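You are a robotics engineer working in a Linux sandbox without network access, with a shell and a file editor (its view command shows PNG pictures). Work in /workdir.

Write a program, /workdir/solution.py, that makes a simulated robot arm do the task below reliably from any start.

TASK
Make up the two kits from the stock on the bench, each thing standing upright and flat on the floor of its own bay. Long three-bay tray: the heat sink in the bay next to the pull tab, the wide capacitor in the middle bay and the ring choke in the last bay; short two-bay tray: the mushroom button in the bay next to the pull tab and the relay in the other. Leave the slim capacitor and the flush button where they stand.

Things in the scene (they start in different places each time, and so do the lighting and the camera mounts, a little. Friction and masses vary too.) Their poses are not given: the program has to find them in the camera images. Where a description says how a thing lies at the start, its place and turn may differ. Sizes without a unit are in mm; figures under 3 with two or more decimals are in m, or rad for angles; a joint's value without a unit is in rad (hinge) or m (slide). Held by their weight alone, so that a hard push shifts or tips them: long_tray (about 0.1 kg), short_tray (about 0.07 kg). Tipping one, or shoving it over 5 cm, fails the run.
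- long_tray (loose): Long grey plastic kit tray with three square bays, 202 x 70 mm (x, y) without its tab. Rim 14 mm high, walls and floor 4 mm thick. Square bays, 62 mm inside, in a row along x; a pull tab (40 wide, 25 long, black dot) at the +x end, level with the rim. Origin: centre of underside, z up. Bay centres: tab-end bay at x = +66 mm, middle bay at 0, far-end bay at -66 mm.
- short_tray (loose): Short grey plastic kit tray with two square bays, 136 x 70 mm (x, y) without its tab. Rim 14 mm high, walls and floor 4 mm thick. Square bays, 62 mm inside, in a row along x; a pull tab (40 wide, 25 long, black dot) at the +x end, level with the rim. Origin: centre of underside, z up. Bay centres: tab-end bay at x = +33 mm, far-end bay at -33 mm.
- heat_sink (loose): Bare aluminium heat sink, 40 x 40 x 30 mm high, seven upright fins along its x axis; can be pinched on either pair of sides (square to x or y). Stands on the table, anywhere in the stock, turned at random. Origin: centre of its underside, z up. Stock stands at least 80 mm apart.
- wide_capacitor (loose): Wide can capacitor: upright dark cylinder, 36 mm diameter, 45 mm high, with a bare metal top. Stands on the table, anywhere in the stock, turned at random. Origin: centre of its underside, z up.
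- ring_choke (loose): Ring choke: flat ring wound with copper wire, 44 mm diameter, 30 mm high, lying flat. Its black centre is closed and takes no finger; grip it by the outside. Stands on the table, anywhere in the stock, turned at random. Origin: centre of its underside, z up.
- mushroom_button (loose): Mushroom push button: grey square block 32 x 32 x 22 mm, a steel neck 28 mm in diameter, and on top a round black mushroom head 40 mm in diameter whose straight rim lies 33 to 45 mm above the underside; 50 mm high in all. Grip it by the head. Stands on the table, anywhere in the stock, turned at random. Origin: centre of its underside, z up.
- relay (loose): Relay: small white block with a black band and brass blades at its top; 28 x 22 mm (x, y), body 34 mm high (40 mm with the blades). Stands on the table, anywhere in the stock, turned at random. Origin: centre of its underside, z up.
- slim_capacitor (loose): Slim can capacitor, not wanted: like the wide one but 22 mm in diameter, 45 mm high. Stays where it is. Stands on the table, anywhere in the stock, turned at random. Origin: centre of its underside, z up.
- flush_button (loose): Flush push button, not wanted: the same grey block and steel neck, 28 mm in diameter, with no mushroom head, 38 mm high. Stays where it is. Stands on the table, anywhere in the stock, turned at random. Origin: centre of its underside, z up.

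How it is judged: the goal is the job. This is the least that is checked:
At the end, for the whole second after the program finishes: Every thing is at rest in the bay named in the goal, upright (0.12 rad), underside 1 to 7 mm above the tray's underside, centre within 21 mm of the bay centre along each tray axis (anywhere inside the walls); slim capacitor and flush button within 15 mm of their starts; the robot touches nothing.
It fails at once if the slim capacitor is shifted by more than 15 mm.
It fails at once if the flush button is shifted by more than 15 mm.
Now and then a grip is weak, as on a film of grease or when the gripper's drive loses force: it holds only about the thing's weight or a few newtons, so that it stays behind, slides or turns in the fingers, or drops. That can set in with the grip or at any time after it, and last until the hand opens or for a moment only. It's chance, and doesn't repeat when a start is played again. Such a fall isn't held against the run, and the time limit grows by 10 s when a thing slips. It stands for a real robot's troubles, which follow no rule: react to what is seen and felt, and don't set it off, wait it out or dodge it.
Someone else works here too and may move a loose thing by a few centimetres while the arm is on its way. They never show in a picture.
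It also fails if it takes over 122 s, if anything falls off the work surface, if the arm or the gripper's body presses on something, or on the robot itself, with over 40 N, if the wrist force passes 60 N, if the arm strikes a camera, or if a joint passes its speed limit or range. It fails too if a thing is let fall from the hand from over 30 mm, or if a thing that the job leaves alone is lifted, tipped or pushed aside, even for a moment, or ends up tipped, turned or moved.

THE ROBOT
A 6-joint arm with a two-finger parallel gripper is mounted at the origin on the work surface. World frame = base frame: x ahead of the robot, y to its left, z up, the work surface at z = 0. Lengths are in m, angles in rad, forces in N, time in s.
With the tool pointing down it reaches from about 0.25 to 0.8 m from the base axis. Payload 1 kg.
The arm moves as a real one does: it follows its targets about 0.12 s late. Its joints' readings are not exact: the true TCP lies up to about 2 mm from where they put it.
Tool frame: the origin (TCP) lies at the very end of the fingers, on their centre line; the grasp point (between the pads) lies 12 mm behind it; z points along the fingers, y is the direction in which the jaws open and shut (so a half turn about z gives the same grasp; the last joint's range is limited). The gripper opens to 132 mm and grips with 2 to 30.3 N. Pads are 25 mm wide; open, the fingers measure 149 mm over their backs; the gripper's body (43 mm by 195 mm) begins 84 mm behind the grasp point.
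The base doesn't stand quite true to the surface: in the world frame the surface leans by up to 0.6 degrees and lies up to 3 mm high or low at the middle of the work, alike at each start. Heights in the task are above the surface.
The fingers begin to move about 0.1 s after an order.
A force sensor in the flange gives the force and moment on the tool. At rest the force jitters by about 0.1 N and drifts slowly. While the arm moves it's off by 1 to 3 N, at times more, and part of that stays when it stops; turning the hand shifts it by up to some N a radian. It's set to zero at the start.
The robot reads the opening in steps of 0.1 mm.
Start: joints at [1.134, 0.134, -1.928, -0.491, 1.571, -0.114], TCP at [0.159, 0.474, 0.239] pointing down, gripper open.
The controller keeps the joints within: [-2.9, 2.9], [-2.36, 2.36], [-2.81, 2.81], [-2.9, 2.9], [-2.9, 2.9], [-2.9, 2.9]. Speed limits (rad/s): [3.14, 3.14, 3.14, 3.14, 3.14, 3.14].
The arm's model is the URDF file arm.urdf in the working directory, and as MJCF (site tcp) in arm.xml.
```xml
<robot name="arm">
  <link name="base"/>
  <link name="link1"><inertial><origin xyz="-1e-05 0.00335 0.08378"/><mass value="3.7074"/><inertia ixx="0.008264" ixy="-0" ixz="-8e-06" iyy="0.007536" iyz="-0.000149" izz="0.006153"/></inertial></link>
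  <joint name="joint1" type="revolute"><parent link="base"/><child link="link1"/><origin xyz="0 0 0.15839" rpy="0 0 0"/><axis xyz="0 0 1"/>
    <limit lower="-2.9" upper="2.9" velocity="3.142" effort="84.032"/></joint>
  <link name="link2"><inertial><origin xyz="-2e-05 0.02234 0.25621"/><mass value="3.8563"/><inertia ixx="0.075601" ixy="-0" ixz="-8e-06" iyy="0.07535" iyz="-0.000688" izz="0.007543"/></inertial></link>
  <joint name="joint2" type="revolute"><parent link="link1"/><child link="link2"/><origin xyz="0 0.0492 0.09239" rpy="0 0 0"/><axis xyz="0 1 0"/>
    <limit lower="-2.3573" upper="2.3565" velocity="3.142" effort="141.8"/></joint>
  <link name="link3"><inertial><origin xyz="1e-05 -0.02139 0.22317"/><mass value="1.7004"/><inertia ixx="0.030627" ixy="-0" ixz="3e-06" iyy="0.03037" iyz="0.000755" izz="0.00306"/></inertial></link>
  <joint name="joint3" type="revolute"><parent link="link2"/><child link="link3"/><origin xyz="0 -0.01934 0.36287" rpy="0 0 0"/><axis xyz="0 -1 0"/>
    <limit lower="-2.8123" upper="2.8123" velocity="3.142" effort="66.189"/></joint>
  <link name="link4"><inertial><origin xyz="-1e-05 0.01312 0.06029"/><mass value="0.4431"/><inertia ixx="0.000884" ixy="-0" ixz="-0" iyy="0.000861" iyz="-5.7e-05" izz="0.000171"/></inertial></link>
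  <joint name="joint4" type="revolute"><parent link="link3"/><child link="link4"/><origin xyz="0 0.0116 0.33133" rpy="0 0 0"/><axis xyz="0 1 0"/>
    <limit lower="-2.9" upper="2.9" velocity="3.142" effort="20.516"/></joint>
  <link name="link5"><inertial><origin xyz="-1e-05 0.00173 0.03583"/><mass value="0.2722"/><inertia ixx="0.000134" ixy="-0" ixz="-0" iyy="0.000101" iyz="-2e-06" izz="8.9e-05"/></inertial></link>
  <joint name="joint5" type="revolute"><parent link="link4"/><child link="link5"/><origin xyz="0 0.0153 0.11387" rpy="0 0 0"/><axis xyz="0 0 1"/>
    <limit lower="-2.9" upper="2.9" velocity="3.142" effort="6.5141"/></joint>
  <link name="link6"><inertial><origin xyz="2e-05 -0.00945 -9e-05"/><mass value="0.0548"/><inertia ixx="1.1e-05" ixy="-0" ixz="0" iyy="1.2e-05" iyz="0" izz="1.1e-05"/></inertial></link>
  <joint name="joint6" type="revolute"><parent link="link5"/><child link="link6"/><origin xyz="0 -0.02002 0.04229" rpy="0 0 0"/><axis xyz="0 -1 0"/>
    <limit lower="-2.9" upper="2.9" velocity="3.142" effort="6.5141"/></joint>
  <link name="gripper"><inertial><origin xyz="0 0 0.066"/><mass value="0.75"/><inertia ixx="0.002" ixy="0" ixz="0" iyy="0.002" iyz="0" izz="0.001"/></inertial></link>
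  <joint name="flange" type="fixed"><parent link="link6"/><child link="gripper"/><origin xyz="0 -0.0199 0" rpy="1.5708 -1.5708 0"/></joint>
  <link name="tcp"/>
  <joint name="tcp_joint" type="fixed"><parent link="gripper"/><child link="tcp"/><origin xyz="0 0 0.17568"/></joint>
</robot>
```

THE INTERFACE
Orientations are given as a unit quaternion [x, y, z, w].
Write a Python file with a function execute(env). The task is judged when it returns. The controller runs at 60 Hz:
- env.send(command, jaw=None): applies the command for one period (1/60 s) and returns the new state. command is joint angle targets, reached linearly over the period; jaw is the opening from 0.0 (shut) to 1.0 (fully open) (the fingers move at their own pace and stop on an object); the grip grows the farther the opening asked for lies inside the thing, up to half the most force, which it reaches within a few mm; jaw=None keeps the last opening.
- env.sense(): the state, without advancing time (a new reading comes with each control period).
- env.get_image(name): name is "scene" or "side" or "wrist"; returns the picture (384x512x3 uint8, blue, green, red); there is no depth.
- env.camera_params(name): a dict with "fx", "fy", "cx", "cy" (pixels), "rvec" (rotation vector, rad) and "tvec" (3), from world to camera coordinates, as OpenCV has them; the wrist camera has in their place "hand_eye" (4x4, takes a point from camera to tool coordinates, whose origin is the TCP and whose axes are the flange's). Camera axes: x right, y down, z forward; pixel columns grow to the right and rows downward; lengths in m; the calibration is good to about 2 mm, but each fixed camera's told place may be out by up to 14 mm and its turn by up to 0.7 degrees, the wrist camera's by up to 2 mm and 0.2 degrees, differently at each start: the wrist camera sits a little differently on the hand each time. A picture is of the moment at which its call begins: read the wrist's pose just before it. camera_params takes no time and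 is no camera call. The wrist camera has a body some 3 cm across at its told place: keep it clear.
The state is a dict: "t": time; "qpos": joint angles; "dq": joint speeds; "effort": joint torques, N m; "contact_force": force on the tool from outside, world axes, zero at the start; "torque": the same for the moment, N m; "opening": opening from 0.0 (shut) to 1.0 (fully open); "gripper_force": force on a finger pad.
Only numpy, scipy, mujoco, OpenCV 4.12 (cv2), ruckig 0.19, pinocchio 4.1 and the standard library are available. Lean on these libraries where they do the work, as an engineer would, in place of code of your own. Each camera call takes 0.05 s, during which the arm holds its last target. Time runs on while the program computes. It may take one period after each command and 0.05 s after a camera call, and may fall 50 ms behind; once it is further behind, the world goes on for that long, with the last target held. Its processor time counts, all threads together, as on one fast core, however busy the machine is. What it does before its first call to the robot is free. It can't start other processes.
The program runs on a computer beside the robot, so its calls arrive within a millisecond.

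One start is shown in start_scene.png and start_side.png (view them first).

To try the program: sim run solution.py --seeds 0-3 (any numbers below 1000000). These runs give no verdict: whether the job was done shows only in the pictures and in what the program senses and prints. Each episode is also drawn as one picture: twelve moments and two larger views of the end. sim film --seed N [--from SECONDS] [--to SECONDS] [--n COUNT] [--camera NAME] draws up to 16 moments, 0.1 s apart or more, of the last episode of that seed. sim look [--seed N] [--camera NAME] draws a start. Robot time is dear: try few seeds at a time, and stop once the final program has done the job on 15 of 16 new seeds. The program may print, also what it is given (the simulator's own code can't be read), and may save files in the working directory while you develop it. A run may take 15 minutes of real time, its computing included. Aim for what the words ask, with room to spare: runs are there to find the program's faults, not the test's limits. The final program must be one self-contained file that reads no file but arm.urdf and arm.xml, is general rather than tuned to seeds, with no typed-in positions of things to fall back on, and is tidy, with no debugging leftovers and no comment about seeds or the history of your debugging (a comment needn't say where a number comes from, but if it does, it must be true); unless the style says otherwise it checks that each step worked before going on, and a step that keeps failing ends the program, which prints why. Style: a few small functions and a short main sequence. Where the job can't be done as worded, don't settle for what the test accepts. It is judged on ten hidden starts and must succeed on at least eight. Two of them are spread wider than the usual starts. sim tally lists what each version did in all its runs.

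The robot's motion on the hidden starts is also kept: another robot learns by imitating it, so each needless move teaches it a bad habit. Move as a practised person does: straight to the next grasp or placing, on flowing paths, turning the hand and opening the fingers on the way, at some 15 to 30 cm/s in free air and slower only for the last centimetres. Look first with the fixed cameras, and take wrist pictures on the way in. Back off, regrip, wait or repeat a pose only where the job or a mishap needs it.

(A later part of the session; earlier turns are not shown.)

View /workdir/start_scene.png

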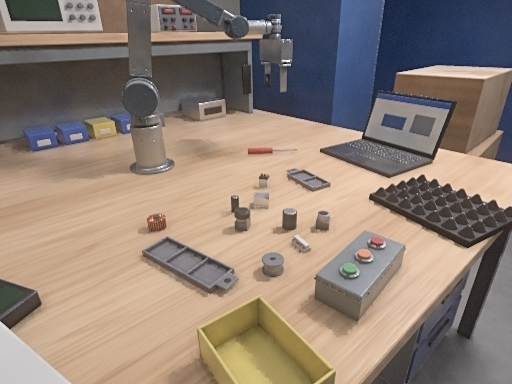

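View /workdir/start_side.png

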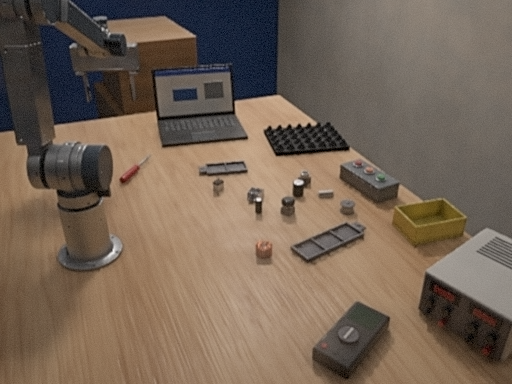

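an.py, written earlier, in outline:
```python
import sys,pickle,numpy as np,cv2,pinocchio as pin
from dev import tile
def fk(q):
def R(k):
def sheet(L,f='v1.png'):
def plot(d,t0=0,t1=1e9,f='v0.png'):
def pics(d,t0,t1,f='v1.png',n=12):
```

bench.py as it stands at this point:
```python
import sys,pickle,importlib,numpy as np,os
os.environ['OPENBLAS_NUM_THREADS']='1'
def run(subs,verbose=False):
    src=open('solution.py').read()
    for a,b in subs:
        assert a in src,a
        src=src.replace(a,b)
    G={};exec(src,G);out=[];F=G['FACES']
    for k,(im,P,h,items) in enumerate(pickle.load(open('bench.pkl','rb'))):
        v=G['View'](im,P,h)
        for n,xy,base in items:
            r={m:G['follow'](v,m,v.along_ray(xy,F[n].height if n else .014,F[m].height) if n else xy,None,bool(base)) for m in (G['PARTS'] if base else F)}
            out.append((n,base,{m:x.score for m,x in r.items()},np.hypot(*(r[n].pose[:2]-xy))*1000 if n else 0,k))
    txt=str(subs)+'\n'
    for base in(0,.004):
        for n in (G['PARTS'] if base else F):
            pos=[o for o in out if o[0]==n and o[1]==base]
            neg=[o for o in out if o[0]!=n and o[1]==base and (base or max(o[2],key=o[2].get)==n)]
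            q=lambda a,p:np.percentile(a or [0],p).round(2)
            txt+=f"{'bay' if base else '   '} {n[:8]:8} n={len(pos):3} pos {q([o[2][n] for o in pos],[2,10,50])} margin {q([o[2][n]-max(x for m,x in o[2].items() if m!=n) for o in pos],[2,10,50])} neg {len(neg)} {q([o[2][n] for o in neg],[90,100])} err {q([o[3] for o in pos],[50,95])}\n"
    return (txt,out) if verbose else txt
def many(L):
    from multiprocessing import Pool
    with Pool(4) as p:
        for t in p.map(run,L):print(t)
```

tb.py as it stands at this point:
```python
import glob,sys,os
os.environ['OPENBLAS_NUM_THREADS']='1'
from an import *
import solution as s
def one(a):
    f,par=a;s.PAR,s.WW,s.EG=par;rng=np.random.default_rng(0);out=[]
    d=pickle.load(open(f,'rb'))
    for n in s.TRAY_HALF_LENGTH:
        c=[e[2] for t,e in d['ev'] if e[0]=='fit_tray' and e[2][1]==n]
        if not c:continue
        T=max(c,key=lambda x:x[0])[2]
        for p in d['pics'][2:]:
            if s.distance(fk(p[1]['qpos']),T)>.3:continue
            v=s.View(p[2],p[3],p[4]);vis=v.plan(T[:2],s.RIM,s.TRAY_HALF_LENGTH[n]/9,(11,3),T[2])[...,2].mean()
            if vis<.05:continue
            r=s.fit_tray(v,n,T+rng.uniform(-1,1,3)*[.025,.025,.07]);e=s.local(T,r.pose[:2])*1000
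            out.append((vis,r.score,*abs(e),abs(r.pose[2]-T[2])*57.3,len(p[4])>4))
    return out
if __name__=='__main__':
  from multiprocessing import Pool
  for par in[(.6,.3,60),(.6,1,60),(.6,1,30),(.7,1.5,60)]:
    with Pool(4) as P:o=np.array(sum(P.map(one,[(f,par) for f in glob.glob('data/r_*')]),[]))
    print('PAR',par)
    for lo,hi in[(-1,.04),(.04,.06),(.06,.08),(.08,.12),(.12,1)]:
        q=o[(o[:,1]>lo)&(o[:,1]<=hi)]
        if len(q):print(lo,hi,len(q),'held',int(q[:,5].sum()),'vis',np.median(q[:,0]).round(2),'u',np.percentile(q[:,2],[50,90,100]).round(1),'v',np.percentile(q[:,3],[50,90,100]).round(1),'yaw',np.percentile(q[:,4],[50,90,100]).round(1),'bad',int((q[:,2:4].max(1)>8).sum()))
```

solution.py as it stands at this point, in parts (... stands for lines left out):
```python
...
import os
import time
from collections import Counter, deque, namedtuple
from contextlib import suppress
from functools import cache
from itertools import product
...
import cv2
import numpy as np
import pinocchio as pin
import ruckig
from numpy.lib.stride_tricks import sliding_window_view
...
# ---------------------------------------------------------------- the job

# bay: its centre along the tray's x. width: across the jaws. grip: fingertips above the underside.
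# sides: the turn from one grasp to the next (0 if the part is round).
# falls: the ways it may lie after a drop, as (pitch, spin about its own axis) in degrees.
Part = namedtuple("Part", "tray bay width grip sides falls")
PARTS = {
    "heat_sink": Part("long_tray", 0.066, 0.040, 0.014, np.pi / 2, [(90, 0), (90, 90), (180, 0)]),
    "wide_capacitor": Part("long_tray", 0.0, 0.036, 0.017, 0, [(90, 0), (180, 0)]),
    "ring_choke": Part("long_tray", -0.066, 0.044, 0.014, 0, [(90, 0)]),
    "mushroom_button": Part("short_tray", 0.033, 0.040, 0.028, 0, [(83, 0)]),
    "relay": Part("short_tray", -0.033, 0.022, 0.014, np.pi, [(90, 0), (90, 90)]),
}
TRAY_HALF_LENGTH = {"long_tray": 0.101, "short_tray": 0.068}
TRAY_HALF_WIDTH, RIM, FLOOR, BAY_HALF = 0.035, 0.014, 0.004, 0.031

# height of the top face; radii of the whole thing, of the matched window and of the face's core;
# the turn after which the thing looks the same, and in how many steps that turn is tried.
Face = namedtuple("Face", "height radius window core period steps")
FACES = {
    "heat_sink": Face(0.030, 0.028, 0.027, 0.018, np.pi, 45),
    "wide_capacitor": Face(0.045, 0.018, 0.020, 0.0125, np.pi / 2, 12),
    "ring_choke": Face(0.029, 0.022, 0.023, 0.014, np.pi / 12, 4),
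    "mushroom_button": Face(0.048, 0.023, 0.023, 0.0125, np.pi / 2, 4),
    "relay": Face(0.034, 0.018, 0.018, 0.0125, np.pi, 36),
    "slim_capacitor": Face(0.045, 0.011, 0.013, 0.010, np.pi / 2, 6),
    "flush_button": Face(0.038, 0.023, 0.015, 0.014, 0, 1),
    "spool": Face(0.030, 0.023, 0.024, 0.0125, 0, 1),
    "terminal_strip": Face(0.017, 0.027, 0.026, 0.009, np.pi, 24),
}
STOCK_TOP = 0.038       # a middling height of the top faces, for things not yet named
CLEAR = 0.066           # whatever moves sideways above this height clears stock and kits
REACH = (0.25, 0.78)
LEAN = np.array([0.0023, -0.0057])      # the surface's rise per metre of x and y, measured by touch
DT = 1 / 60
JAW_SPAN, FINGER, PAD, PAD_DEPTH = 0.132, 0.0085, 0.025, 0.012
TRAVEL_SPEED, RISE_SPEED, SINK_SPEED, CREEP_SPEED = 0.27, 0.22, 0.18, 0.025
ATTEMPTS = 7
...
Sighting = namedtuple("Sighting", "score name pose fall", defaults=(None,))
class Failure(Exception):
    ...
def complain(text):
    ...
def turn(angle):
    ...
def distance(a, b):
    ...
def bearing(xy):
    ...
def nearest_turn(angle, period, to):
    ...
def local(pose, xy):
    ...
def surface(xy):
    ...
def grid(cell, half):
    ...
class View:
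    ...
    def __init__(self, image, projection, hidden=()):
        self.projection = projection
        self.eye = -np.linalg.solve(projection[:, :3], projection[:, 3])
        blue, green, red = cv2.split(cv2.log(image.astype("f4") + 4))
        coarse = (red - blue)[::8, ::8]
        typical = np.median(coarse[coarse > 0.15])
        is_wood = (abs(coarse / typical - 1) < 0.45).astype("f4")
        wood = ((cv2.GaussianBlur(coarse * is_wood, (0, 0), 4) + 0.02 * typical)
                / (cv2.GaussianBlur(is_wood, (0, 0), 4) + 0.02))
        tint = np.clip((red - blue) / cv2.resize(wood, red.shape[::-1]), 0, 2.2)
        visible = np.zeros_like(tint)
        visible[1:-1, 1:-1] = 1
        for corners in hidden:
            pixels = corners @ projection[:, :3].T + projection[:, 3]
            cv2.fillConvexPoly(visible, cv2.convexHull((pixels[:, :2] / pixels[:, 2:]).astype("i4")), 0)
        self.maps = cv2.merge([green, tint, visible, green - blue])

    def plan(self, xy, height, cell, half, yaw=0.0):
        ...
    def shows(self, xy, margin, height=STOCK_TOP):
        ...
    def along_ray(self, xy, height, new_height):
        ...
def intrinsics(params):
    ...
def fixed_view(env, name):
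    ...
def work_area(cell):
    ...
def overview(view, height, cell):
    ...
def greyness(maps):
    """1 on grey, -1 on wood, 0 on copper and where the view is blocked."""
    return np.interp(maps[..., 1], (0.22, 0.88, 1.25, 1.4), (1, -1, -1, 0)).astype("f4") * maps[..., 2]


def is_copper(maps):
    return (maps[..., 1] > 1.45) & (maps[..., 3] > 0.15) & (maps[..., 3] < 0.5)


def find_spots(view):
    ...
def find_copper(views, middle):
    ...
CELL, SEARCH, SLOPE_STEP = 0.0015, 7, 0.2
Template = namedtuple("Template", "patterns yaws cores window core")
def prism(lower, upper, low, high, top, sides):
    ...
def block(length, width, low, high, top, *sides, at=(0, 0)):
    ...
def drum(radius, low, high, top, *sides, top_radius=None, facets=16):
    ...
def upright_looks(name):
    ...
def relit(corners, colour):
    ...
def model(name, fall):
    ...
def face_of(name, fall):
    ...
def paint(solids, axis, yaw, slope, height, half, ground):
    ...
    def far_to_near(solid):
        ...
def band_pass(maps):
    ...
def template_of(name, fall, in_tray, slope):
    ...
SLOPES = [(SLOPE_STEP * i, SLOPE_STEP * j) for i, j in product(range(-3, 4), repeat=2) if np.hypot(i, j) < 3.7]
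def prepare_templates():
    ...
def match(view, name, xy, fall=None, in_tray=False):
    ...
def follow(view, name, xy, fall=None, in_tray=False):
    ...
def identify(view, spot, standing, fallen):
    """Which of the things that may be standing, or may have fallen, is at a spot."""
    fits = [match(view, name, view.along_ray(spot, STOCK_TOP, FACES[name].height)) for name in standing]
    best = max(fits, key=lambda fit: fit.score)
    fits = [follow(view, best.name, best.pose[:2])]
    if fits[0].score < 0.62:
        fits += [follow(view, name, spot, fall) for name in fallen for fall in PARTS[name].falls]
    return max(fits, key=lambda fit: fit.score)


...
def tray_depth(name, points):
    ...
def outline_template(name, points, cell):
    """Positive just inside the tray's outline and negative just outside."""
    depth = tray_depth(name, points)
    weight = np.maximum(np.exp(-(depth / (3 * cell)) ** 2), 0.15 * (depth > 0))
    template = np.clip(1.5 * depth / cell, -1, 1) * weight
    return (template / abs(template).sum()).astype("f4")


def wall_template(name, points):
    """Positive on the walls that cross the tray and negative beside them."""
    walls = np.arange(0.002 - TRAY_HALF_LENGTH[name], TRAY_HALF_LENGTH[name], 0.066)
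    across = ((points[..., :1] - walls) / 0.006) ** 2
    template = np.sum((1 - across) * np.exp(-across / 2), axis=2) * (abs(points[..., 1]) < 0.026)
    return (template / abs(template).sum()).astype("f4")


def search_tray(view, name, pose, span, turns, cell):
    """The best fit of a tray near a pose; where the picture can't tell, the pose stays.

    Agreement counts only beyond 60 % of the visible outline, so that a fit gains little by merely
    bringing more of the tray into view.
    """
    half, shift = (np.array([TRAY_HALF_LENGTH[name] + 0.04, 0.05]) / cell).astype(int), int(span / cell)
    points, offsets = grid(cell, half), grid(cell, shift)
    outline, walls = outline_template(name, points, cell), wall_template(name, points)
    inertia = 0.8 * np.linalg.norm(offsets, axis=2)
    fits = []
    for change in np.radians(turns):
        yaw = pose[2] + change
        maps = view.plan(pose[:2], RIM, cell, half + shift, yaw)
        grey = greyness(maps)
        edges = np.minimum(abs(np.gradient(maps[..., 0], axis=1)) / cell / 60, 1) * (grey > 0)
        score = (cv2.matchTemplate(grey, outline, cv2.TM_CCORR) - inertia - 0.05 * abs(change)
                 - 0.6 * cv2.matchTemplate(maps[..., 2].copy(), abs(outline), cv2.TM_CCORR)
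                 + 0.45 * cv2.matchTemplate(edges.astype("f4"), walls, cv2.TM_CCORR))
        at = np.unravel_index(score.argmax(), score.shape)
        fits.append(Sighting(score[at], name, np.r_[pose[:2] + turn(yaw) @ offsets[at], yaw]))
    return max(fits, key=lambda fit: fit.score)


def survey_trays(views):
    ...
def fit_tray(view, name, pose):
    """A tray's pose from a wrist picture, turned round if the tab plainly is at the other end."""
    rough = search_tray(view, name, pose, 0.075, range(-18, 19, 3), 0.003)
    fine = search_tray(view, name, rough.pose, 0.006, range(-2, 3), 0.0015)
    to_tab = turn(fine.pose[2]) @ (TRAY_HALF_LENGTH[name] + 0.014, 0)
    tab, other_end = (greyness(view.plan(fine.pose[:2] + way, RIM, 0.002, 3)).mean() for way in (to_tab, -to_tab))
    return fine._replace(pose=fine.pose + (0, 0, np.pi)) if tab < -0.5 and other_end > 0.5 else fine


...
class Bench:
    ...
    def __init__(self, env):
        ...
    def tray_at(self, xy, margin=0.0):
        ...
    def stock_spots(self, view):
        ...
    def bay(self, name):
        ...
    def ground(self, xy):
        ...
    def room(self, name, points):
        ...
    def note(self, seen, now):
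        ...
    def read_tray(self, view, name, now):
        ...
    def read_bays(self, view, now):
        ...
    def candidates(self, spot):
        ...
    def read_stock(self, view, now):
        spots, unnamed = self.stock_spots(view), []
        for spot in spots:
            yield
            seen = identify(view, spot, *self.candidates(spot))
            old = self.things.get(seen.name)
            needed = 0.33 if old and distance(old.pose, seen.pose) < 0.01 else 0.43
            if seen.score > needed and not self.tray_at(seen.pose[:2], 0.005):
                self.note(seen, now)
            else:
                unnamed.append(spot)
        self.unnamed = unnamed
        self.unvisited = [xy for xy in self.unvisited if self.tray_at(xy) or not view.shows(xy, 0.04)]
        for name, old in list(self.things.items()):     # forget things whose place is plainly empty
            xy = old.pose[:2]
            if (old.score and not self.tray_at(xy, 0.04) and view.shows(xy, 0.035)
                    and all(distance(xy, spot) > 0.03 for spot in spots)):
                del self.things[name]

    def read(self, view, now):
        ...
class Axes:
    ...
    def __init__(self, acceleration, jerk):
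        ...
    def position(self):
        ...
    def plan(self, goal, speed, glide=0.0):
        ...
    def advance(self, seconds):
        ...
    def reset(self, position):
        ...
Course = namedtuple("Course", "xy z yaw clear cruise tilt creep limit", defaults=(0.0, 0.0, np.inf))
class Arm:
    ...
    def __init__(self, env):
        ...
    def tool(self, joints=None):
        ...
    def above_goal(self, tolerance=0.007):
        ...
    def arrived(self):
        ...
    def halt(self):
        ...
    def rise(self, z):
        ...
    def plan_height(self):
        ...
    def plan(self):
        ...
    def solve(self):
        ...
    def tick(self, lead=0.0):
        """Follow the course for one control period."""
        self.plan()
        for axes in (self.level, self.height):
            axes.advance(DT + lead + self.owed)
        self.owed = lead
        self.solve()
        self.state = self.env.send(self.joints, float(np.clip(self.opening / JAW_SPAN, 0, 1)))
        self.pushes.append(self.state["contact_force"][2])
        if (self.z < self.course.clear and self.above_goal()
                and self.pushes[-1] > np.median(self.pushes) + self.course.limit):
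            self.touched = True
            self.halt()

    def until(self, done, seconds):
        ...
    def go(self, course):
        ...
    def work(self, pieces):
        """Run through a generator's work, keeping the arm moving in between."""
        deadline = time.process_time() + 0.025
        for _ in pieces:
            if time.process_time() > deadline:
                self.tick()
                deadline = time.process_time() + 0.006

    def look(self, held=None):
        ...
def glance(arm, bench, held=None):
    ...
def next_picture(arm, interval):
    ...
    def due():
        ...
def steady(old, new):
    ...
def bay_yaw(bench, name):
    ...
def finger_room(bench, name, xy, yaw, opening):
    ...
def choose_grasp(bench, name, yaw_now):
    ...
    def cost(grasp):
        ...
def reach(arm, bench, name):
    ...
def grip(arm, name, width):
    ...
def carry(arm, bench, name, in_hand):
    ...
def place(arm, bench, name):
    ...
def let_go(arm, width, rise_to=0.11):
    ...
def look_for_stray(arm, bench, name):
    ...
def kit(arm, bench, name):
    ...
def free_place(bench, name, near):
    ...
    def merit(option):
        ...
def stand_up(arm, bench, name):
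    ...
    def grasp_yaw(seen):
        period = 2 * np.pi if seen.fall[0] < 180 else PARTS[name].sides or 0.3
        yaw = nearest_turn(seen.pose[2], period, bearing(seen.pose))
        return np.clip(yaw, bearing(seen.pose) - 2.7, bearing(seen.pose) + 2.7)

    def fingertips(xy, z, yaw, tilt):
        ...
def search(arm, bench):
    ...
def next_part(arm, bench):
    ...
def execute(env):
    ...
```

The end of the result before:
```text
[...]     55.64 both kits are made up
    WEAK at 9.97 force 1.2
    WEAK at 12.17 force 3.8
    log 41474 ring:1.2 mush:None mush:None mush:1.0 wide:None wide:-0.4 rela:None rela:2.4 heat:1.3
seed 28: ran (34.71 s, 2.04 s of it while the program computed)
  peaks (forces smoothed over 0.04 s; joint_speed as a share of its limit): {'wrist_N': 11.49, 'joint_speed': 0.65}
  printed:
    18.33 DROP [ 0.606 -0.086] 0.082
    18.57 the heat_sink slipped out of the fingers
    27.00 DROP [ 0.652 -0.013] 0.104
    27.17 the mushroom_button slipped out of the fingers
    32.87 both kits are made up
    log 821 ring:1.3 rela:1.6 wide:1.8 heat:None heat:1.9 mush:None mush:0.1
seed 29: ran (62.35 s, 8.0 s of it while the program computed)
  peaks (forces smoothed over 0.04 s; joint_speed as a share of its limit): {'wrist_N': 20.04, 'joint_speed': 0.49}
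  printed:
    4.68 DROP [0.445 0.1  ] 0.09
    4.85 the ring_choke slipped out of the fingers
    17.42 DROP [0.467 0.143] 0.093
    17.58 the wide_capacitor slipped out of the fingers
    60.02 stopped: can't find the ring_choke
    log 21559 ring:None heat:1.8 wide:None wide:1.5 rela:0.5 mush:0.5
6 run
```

```bash
cd /workdir; python3 an.py 35836 4.5 8 >/dev/null; cp v0.png a0.png; python3 an.py 46195 26 40 | grep -v "^$" | grep "mushr\|STAND\|stand" | cut -c1-170 | head -40; python3 an.py 21559 4.8 8 | cut -c1-200;python3 - <<'E' 
from an import *
sheet([(61751,(18.7,21.3,24)),(46195,(28.2,29,30.5,33,38.7)),(21559,(5.4,5.9,6.6)),(35836,(6.5,))])
E
sim film --seed 26 --from 30 --to 37 --n 12
```

View /workdir/v1.png

View /workdir/a0.png

```text
26.62 short:0.11(449,377,180) mushr:0.27(500,164,195)[83, 0] 
27.28 short:0.16(449,377,180) mushr:0.32(501,162,195)[83, 0] 
28.23 mushr:0.45(502,161,203)[83, 0] ['look_for_stray', ['mushroom_button'], None] ['STANDUP', 'mushroom_button', [83, 0], array([0.5 , 0.16, 3.53]), np.float64(0.45)] 
30.31 slim_:0.33(509,167,15) ['stand_up', ['mushroom_button'], [np.float64(0.450121364580447), 'mushroom_button', array([0.502     , 0.161     , 3.53429174]), [83, 0]]] 
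30.69 heat_:0.72(632,68,156) mushr:0.32(500,158,195)[83, 0] 
34.70 B-mushr:0.11(596,-294,0) B-mushr:0.11(593,-303,195)[83, 0] 
38.22 spool:0.80(665,-119,0) flush:0.78(723,-34,0) mushr:0.25(527,143,23) 
38.60 spool:0.48(667,-118,0) mushr:0.49(499,160,203)[83, 0] termi:0.32(578,-146,143) 
38.73 slim_:0.22(418,-30,30) ['search', [], None] ['STANDUP', 'mushroom_button', [83, 0], array([0.5 , 0.16, 3.53]), np.float64(0.49)] 

4.85 ['carry', ['ring_choke', np.float64(-0.001207236404751832)], None] ['touch', 'ring_choke', False, None] ['the ring_choke slipped out of the fingers'] 
5.75 long_:0.13(494,332,352) 
5.82 heat_:0.65(495,94,32) 
5.83 wide_:0.51(449,23,23) 
5.85 termi:0.20(407,115,60) 
6.56 long_:0.23(495,334,353) 
6.62 B-ring_:0.01(446,354,4) B-ring_:0.07(434,336,173)[90, 0] 
6.77 heat_:0.69(494,95,32) 
6.78 wide_:0.77(449,24,23) 
6.80 termi:0.30(403,115,53) 
6.82 slim_:0.19(539,-14,75) 
7.59 long_:0.35(493,334,352) 
7.66 B-ring_:0.01(566,315,4) B-ring_:0.10(570,317,173)[90, 0] 
7.80 B-ring_:0.01(486,328,4) B-ring_:0.10(484,331,345)[90, 0] 
7.98 B-ring_:0.00(438,332,11) B-ring_:0.12(431,338,173)[90, 0] heat_:0.69(493,94,32) 
8.00 wide_:0.76(448,25,23) 
picture: /workdir/pics/part_0_26.png
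```

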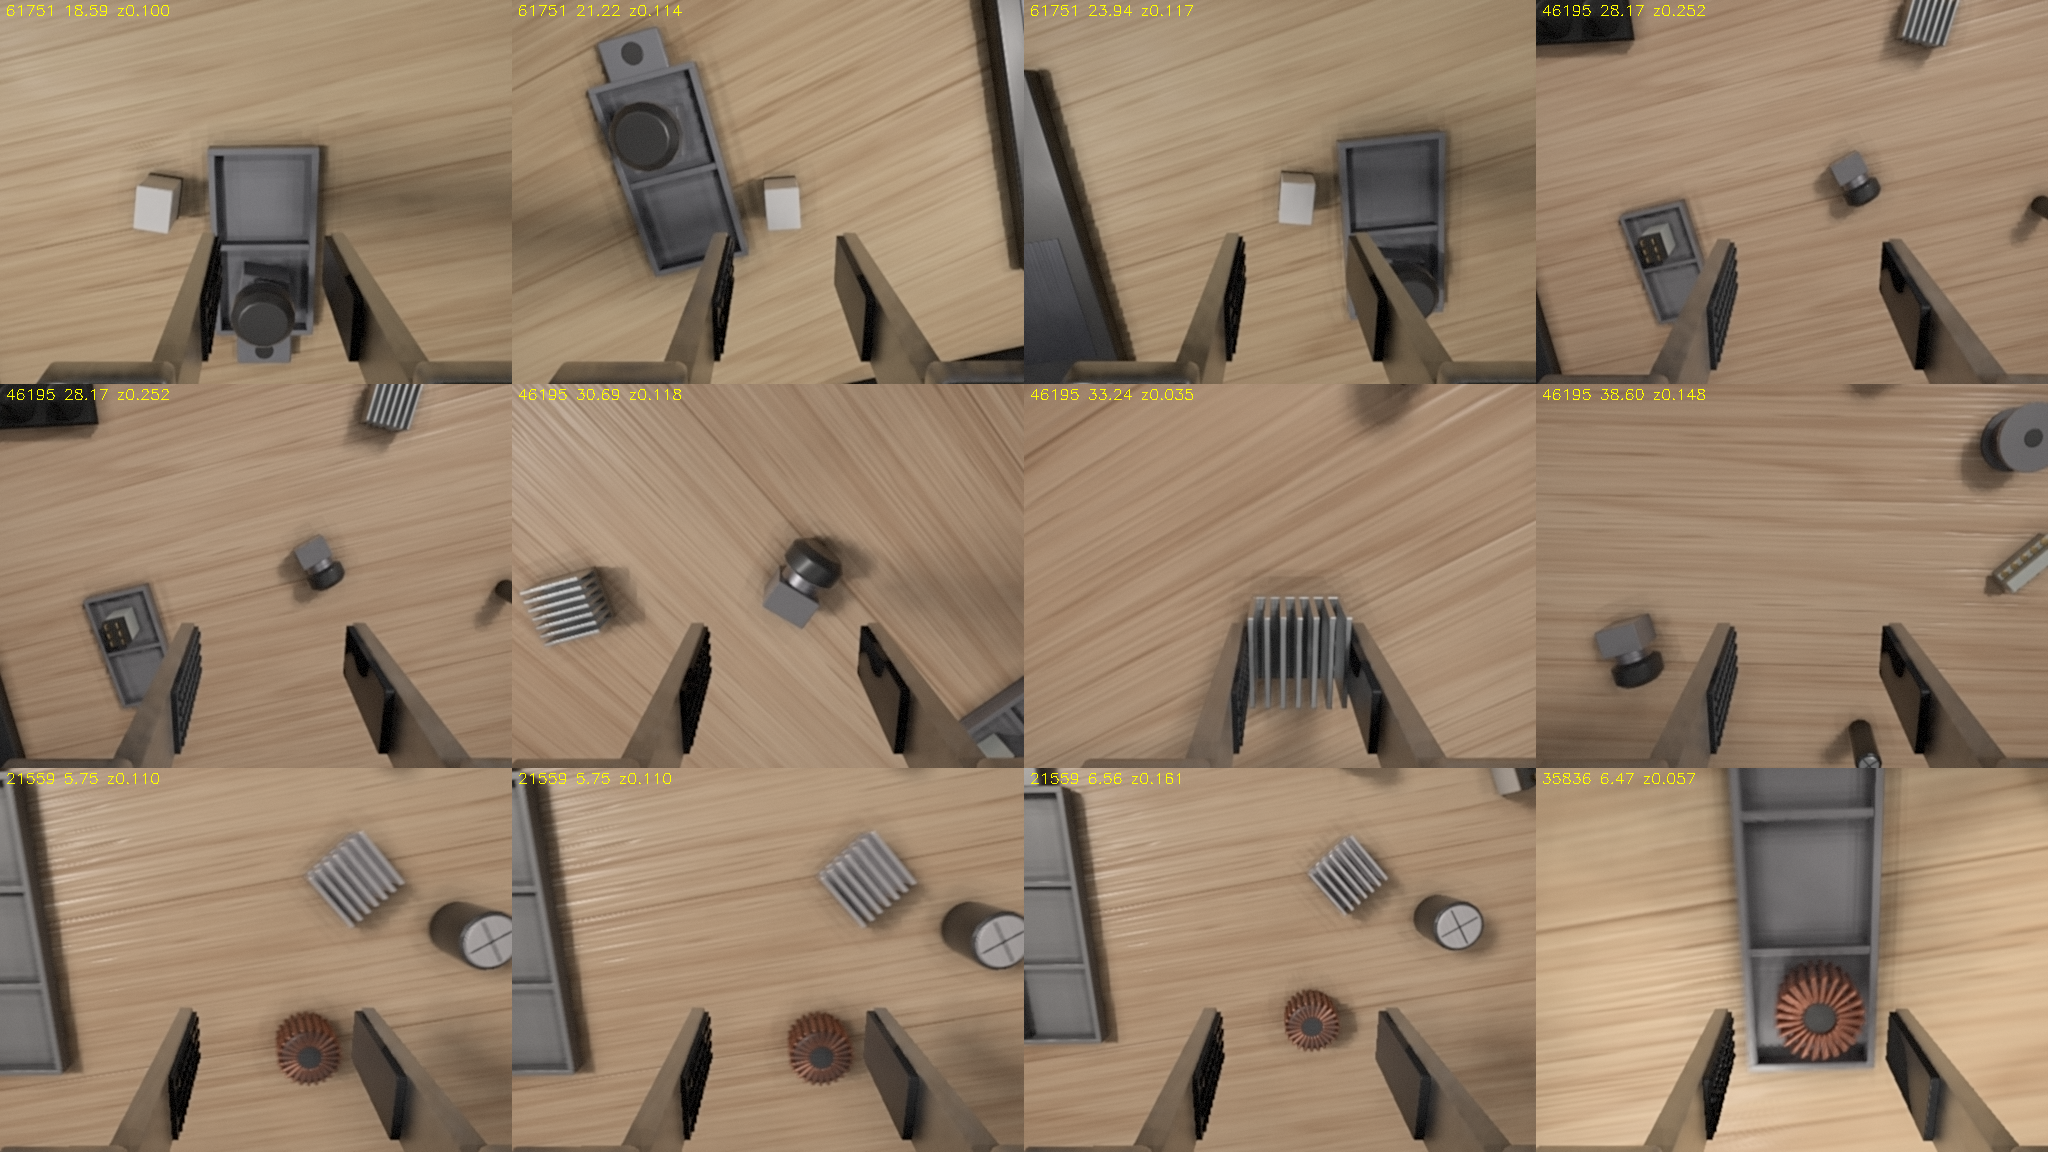

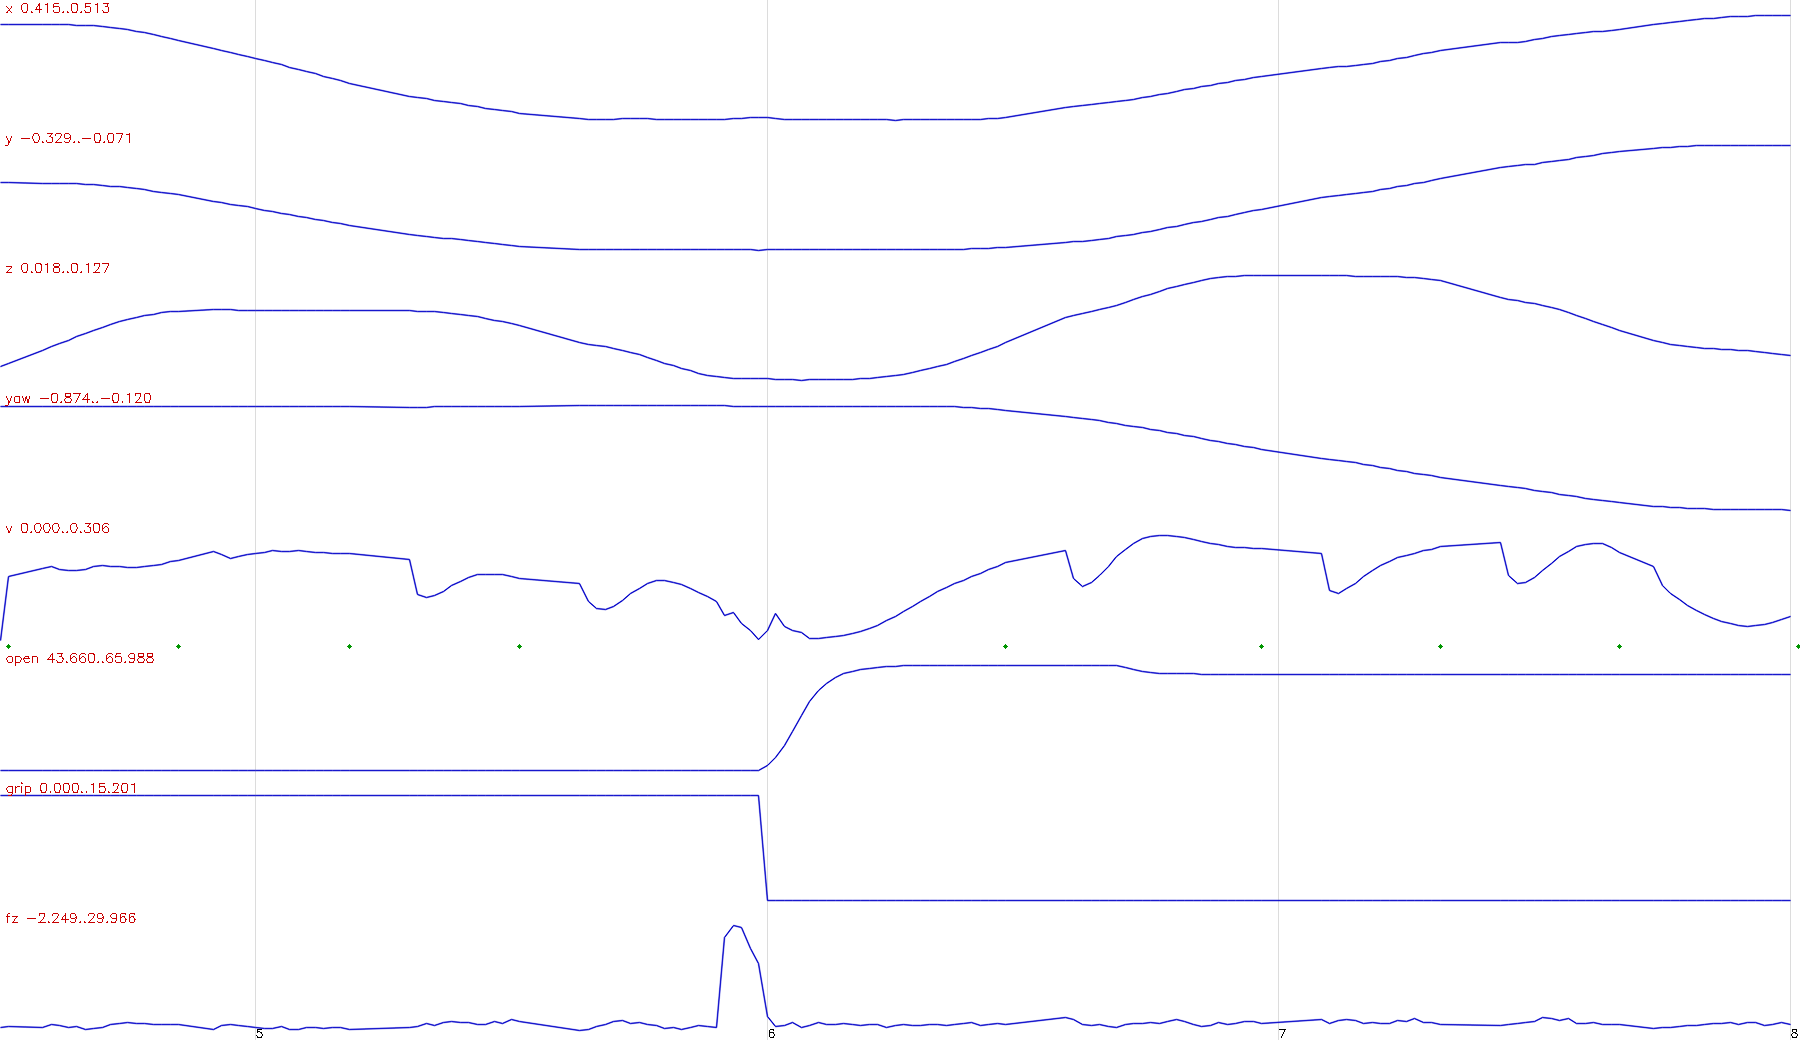

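```bash
cd /workdir; python3 - <<'E'
import os;os.environ['OPENBLAS_NUM_THREADS']='1'
from an import *
import solution as s,time,glob,cProfile,pstats
rows=[]
for f in glob.glob('data/r_*.pkl'):
    d=R(f[7:-4]);c=[(t,e[2]) for t,e in d['ev'] if e[0]=='identify' and e[2][1]=='ring_choke' and e[2][0]>.4 and e[2][2][0]>.3]
    if not c:continue
    for t,r in c[:4:2]:
        p=max([p for p in d['pics'] if p[1]['t']<=t],key=lambda p:p[1]['t']);v=s.View(*p[2:5]);m=v.plan(r[2][:2],.029,.001,40);rr=np.linalg.norm(s.grid(1,40),axis=2)
        l=np.log(p[2]+4.);v.maps=np.dstack([l[...,2]-l[...,1]]*2).astype('f4');g=v.plan(r[2][:2],.029,.001,40)[...,0];k=(rr>10)&(rr<20)
        rows.append((np.median(m[k,1]),np.median(m[k,3]),np.median(g[k]),np.median(g[rr>35]),r[0]))
print(np.percentile(rows,[0,10,50,100],axis=0).round(2))
d=R(21559)
for t in(5.75,6.56):
    p=min(d['pics'],key=lambda p:abs(p[1]['t']-t));v=s.View(*p[2:5]);l=np.log(p[2]+4.);u,w=(308,288) if t<6 else(288,258)
    q=np.s_[w-22:w+22,u-22:u+22];print(np.median(v.maps[q],axis=(0,1)),np.median(l[q][...,2]-l[q][...,1]),np.median(l[...,2]-l[...,1]),[(x.round(3),s.identify(v,x,s.FACES,[])[:2]) for x in s.find_spots(v)])
d=R(35836);p=min(d['pics'],key=lambda p:abs(p[1]['t']-6.47));s.prepare_templates();T=[e[2][2] for t,e in d['ev'] if e[0]=='fit_tray' and 6<t<7][0]
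for n,f in[('view',lambda:s.View(*p[2:5])),('spots',lambda:s.find_spots(v)),('tray',lambda:s.fit_tray(v,'long_tray',T)),('id',lambda:s.identify(v,np.array([.5,0]),s.FACES,[]))]:
    t=time.process_time()
    for i in range(10):f()
    print(n,(time.process_time()-t)*100)
E
```

View /workdir/pics/part_0_26.png

```text
[[1.35 0.19 0.37 0.14 0.42]
 [1.46 0.21 0.39 0.15 0.45]
 [1.62 0.23 0.42 0.17 0.53]
 [1.85 0.27 0.47 0.23 0.67]]
[4.204693   1.1705382  1.         0.14792013] 0.3113136769850575 0.16475523307605577 [(array([0.427, 0.312]), (np.float64(0.40955126748933707), 'relay')), (array([0.499, 0.096]), (np.float64(0.650565458169466), 'heat_sink')), (array([0.447, 0.024]), (np.float64(0.5104355358663915), 'wide_capacitor')), (array([0.411, 0.136]), (np.float64(0.20222123001169381), 'terminal_strip'))]
[4.3438053  1.1332829  1.         0.14792013] 0.2944620710776533 0.1655144384775733 [(array([0.439, 0.32 ]), (np.float64(0.27685537341332245), 'mushroom_button')), (array([0.495, 0.096]), (np.float64(0.6927885391585963), 'heat_sink')), (array([0.447, 0.024]), (np.float64(0.7726371927208524), 'wide_capacitor')), (array([0.407, 0.132]), (np.float64(0.2985615346155743), 'terminal_strip')), (array([ 0.539, -0.016]), (np.float64(0.18936128769430374), 'slim_capacitor'))]
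view 3.041180199999971
spots 1.8502437000000427
tray 38.2007797
id 9.730731800000036
```

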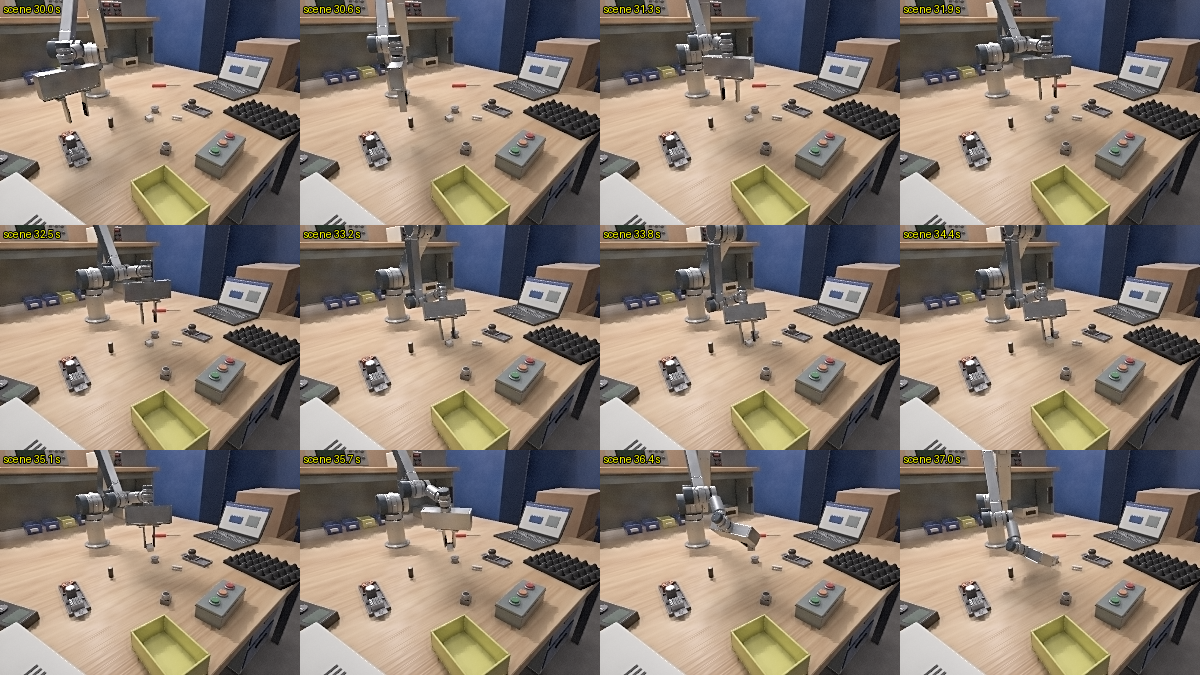

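```bash
cd /workdir; python3 - <<'E'
from an import *
import solution as s
d=R(21559);o=[]
def crop(p,xy):
    H=p[3]@np.array([[.00025,0,xy[0]-.035],[0,.00025,xy[1]-.035],[0,0,.029],[0,0,1]]);c=cv2.warpPerspective(p[2],H,(280,280),flags=cv2.INTER_CUBIC|cv2.WARP_INVERSE_MAP);cv2.putText(c,'%.1f'%p[1]['t'],(3,15),0,.5,(0,255,0));return c
c=[(t,e[2]) for t,e in d['ev'] if e[0]=='identify' and e[2][1]=='ring_choke' and t<4]
for t,r in c[:4]:o.append(crop(max([p for p in d['pics'] if p[1]['t']<=t],key=lambda p:p[1]['t']),r[2]))
xy=np.array([.432,.105])
P=[p for p in d['pics'][2:] if p[0]=='wrist' and p[1]['t']>5.5 and s.View(*p[2:5]).shows(xy,.025)]
o+=[crop(p,xy) for p in P[::max(1,len(P)//8)][:8]]
cv2.imwrite('v1.png',tile(o,6))
E
```

View /workdir/v1.png

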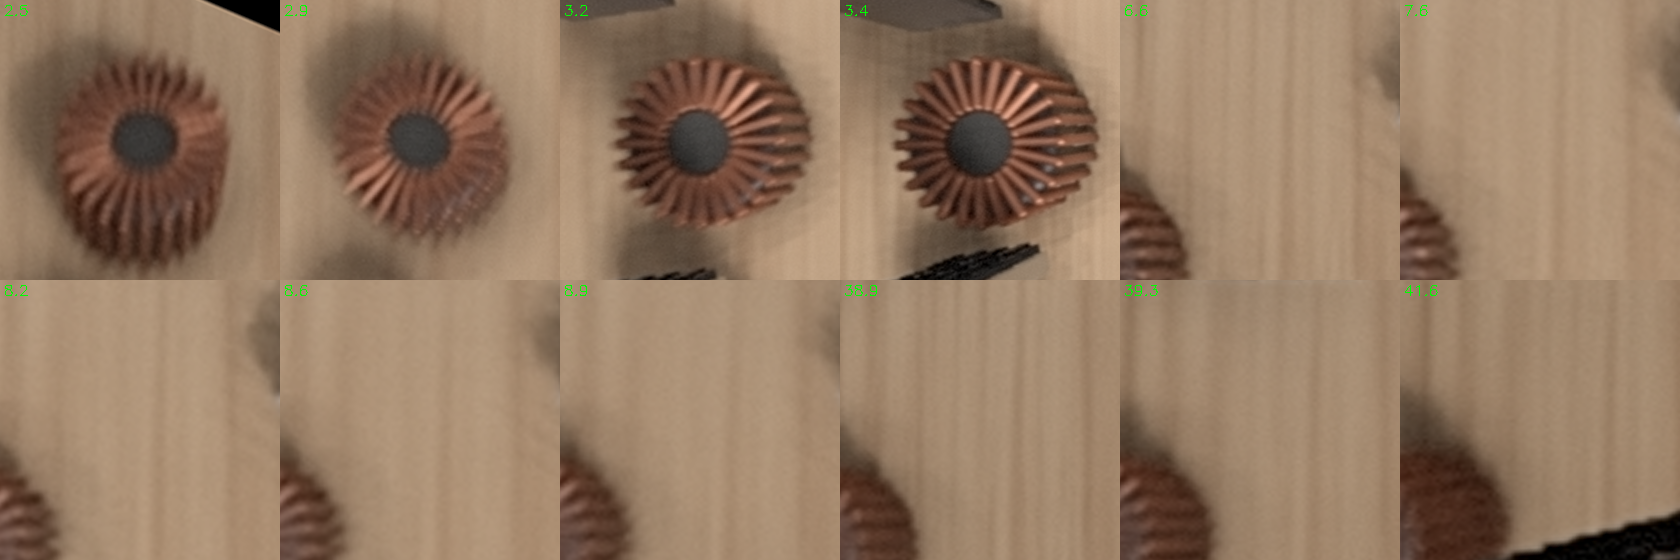

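```bash
cd /workdir; python3 - <<'E'
s=open('solution.py').read()
def rep(a,b):
    global s
    assert a in s,a
    s=s.replace(a,b)
rep("coarse = (red - blue)[::8, ::8]","warmth = red - (green + blue) / 2\n        coarse = warmth[::8, ::8]")
rep("coarse > 0.15","coarse > 0.11");rep("np.clip((red - blue) / cv2","np.clip(warmth / cv2")
rep('''    return np.interp(maps[..., 1], (0.22, 0.88, 1.25, 1.4), (1, -1, -1, 0)).astype("f4") * maps[..., 2]''','''    return np.clip(3 * (0.55 - maps[..., 1]), -1, 1) * (maps[..., 1] < 1.4) * maps[..., 2]''')
rep('''    fits = [match(view, name, view.along_ray(spot, STOCK_TOP, FACES[name].height)) for name in standing]
    best = max(fits, key=lambda fit: fit.score)
    fits = [follow(view, best.name, best.pose[:2])]
    if fits[0].score < 0.62:
''','''    first = [match(view, name, view.along_ray(spot, STOCK_TOP, FACES[name].height)) for name in standing]
    first.sort(key=lambda fit: -fit.score)
    fits = [follow(view, first[0].name, first[0].pose[:2])]
    if fits[0].score < 0.45:    # side walls can draw the spot well off the top face
        fits += [follow(view, fit.name, fit.pose[:2]) for fit in first[1:2]]
        fits += [follow(view, name, view.along_ray(spot, STOCK_TOP, 0.008)) for name in standing if name == "ring_choke"]
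    if fits[0].score < 0.62:
''')
rep("[(90, 0), (90, 90)]),\n}","[(90, 0), (90, 90), (180, 0)]),\n}")
rep('''    half, shift = (np.array([TRAY_HALF_LENGTH[name] + 0.04, 0.05]) / cell).astype(int), int(span / cell)
    points, offsets = grid(cell, half), grid(cell, shift)
    outline, walls = outline_template(name, points, cell), wall_template(name, points)
''','''    (half, outline, walls), shift = tray_templates(name, cell), int(span / cell)
    offsets = grid(cell, shift)
''')
rep('''def wall_template(name, points):
    """Positive on the walls that cross the tray and negative beside them."""
    walls = np.arange(0.002 - TRAY_HALF_LENGTH[name], TRAY_HALF_LENGTH[name], 0.066)
    across = ((points[..., :1] - walls) / 0.006) ** 2
    template = np.sum((1 - across) * np.exp(-across / 2), axis=2) * (abs(points[..., 1]) < 0.026)
    return (template / abs(template).sum()).astype("f4")
''','''@cache
def tray_templates(name, cell):
    """Half size in cells, outline template, and a template of the walls that cross the tray."""
    length = TRAY_HALF_LENGTH[name]
    half = (np.array([length + 0.04, 0.05]) / cell).astype(int)
    points = grid(cell, half)
    across = ((points[..., :1] - np.arange(0.002 - length, length, 0.066)) / 0.006) ** 2
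    walls = np.sum((1 - across) * np.exp(-across / 2), axis=2) * (abs(points[..., 1]) < 0.026)
    return half, outline_template(name, points, cell), (walls / abs(walls).sum()).astype("f4")
''')
rep("0.075, range(-18, 19, 3), 0.003)\n    fine = search_tray(view, name, rough.pose, 0.006, range(-2, 3), 0.0015)","0.072, range(-16, 17, 4), 0.004)\n    fine = search_tray(view, name, rough.pose, 0.008, np.arange(-3, 4, 1.5), 0.0015)")
rep('''        self.plan()
        for axes in (self.level, self.height):
            axes.advance(DT + lead + self.owed)
''','''        seconds = DT + lead + self.owed
        pieces = round(seconds / DT)
        for _ in range(pieces):
            self.plan()
            self.level.advance(seconds / pieces)
            self.height.advance(seconds / pieces)
''')
rep("needed = 0.33 if old and distance(old.pose, seen.pose) < 0.01 else 0.43","needed = 0.33 if seen.fall or old and distance(old.pose, seen.pose) < 0.01 else 0.43")
rep("""        return np.clip(yaw, bearing(seen.pose) - 2.7, bearing(seen.pose) + 2.7)""","""        return np.clip(yaw, bearing(seen.pose) - 2.85, bearing(seen.pose) + 2.65)""")
rep("period, bearing(seen.pose))","period, bearing(seen.pose) - 0.1)")
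rep("time.process_time() + 0.025","time.process_time() + 0.015")
open('solution.py','w').write(s)
s=open('tb.py').read()
s=s.replace("s.PAR,s.WW,s.EG=par;","").replace("[(.6,.3,60),(.6,1,60),(.6,1,30),(.7,1.5,60)]","[0]").replace("pickle.load(open(f,'rb'))","R(f[7:-4])").replace("(.06,.08),(.08,.12)","(.06,.075),(.075,.12)")
open('tb.py','w').write(s)
E
python3 tb.py;python3 -c "
from bench import *
many([[],[('> 1.45) & (maps[..., 3] > 0.15)','> 1.45) & (maps[..., 3] > 0.12)')]])"; cat > t1.py <<'E'
import os;os.environ['OPENBLAS_NUM_THREADS']='1'
from an import *
import solution as s,glob
class E:
    def __init__(x,d):x.d=d
    def camera_params(x,n):return x.d['cp'][n]
    def get_image(x,n):return x.d['pics'][n=='side'][2]
for f in glob.glob('data/r_*.pkl'):
    d=R(f[7:-4]);b=s.Bench(E(d));r=[]
    for n in b.trays:
        c=[e[2] for t,e in d['ev'] if e[0]=='fit_tray' and e[2][1]==n]
        if c:T=max(c,key=lambda x:x[0])[2];r+=[*(s.local(T,b.trays[n][:2])*1000).astype(int).tolist(),int(np.degrees(s.nearest_turn(b.trays[n][2]-T[2],2*np.pi,0)))]
    c=[e[2] for t,e in d['ev'] if e[0]=='identify' and e[2][1]=='ring_choke' and t<4 and e[2][2][0]>.3 and e[2][0]>.4]
    print(f[7:-4],r,c and int(1000*s.distance(c[-1][2],b.things['ring_choke'].pose)),len(b.unvisited),end=' | ')
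E
python3 t1.py
```

```text
PAR 0
-1 0.04 74 held 18 vis 0.09 u [ 2.6 19.2 42.6] v [ 4.5 15.9 44. ] yaw [ 1.3  4.1 11.7] bad 30
0.04 0.06 61 held 20 vis 0.14 u [ 2.3  8.1 46.9] v [ 1.9 11.3 31.8] yaw [0.9 3.7 7. ] bad 16
0.06 0.075 41 held 13 vis 0.2 u [1.7 6.4 8.6] v [ 1.7  3.9 12. ] yaw [0.8 2.2 3.8] bad 3
0.075 0.12 145 held 55 vis 0.29 u [1.4 4.6 7.3] v [ 1.4  5.1 11.1] yaw [0.5 1.7 5.8] bad 3
0.12 1 652 held 220 vis 0.64 u [ 1.1  3.  54.1] v [ 1.2  3.1 10. ] yaw [0.4 1.1 5.8] bad 5
[]
    heat_sin n= 80 pos [0.47 0.62 0.7 ] margin [0.16 0.29 0.41] neg 0 [0. 0.] err [1.5  3.35]
    wide_cap n= 70 pos [0.53 0.63 0.74] margin [0.04 0.09 0.2 ] neg 0 [0. 0.] err [1.5  2.12]
    ring_cho n= 39 pos [0.46 0.5  0.57] margin [0.23 0.27 0.37] neg 0 [0. 0.] err [1.5  3.35]
    mushroom n= 70 pos [0.44 0.5  0.58] margin [0.06 0.11 0.19] neg 0 [0. 0.] err [1.5  3.35]
    relay    n= 67 pos [0.49 0.52 0.62] margin [0.2  0.27 0.36] neg 1 [0.36 0.36] err [1.5  3.35]
    slim_cap n= 66 pos [0.56 0.63 0.68] margin [0.26 0.35 0.45] neg 0 [0. 0.] err [1.5 3. ]
    flush_bu n= 69 pos [0.74 0.77 0.81] margin [0.44 0.47 0.56] neg 0 [0. 0.] err [1.5 3. ]
    spool    n= 73 pos [0.54 0.63 0.76] margin [0.25 0.3  0.42] neg 0 [0. 0.] err [1.5  3.35]
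    terminal n= 55 pos [0.38 0.45 0.55] margin [0.05 0.14 0.25] neg 0 [0. 0.] err [1.5  3.35]
bay heat_sin n= 23 pos [0.33 0.37 0.5 ] margin [-0.04  0.04  0.25] neg 138 [0.15 0.18] err [ 3.35 12.82]
bay wide_cap n=  8 pos [0.49 0.5  0.58] margin [0.15 0.15 0.18] neg 153 [0.19 0.48] err [3.35 5.18]
bay ring_cho n= 11 pos [0.51 0.56 0.64] margin [0.29 0.4  0.44] neg 150 [0.09 0.14] err [3.35 5.89]
bay mushroom n= 15 pos [0.33 0.37 0.44] margin [0.02 0.07 0.14] neg 146 [0.2  0.43] err [3.   4.32]
bay relay    n= 14 pos [0.37 0.38 0.65] margin [0.19 0.2  0.51] neg 147 [0.34 0.39] err [ 2.12 10.5 ]

[('> 1.45) & (maps[..., 3] > 0.15)', '> 1.45) & (maps[..., 3] > 0.12)')]
    heat_sin n= 80 pos [0.47 0.62 0.7 ] margin [0.16 0.29 0.41] neg 0 [0. 0.] err [1.5  3.35]
    wide_cap n= 70 pos [0.53 0.63 0.74] margin [0.04 0.09 0.2 ] neg 0 [0. 0.] err [1.5  2.12]
    ring_cho n= 39 pos [0.46 0.5  0.57] margin [0.23 0.27 0.37] neg 0 [0. 0.] err [1.5  3.35]
    mushroom n= 70 pos [0.44 0.5  0.58] margin [0.06 0.11 0.19] neg 0 [0. 0.] err [1.5  3.35]
    relay    n= 67 pos [0.49 0.52 0.62] margin [0.2  0.27 0.36] neg 1 [0.36 0.36] err [1.5  3.35]
    slim_cap n= 66 pos [0.56 0.63 0.68] margin [0.26 0.35 0.45] neg 0 [0. 0.] err [1.5 3. ]
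    flush_bu n= 69 pos [0.74 0.77 0.81] margin [0.44 0.47 0.56] neg 0 [0. 0.] err [1.5 3. ]
    spool    n= 73 pos [0.54 0.63 0.76] margin [0.25 0.3  0.42] neg 0 [0. 0.] err [1.5  3.35]
    terminal n= 55 pos [0.38 0.45 0.55] margin [0.05 0.14 0.25] neg 0 [0. 0.] err [1.5  3.35]
bay heat_sin n= 23 pos [0.33 0.37 0.5 ] margin [-0.04  0.04  0.25] neg 138 [0.15 0.18] err [ 3.35 12.82]
bay wide_cap n=  8 pos [0.49 0.5  0.58] margin [0.15 0.15 0.18] neg 153 [0.19 0.48] err [3.35 5.18]
bay ring_cho n= 11 pos [0.52 0.58 0.65] margin [0.3  0.42 0.46] neg 150 [0.09 0.14] err [3.35 5.89]
bay mushroom n= 15 pos [0.33 0.37 0.44] margin [0.02 0.07 0.14] neg 146 [0.2  0.43] err [3.   4.32]
bay relay    n= 14 pos [0.37 0.38 0.65] margin [0.19 0.2  0.51] neg 147 [0.34 0.39] err [ 2.12 10.5 ]

135 [-9, -11, 0, 9, 5, 0] 16 13 | 3524 [6, 10, 0, 1, 0, -2] 11 9 | 52181 [13, -7, 0, -19, 0, 2] 10 11 | 13321 [-5, 4, 0, 0, -15, 0] 18 12 | 2910 [-15, -2, -2, 23, 6, -2] 15 10 | 11094 [11, -22, 1] 14 12 | 821 [-4, 1, 0, 13, 11, -3] 1 11 | 50176 [-5, 13, 0, 14, 0, 0] 12 13 | 67407 [-12, 0, 0, 16, -6, 0] 15 8 | 97784 [14, 1, 0, -12, -21, 7] 12 14 | 6414 [14, 3, 0, -12, -5, 0] 15 10 | 87415 [0, -12, 0, 0, 25, -3] 15 11 | 46195 [7, 3, -1, -11, 6, -1] 9 12 | 21559 [-7, 5, -1, 14, -17, 0] 8 10 | 61751 [-1, -4, 0, 0, 22, 0] 10 13 | 1877 [0, -6, 0, -1, -17, 0] 10 12 | 62042 [-9, 16, -2, 14, -32, 2] 38 10 | 65707 [0, -18, -1, -3, 17, 0] 15 9 | 58270 [-3, 4, 0, 6, -2, 0] 3 11 | 35836 [4, 6, 0, 5, 1, -1] 9 11 | 60819 [-1, 1, 0, 9, 0, -2] 4 12 | 41474 [-6, 0, 0, 8, -15, 0] 8 11 |
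```

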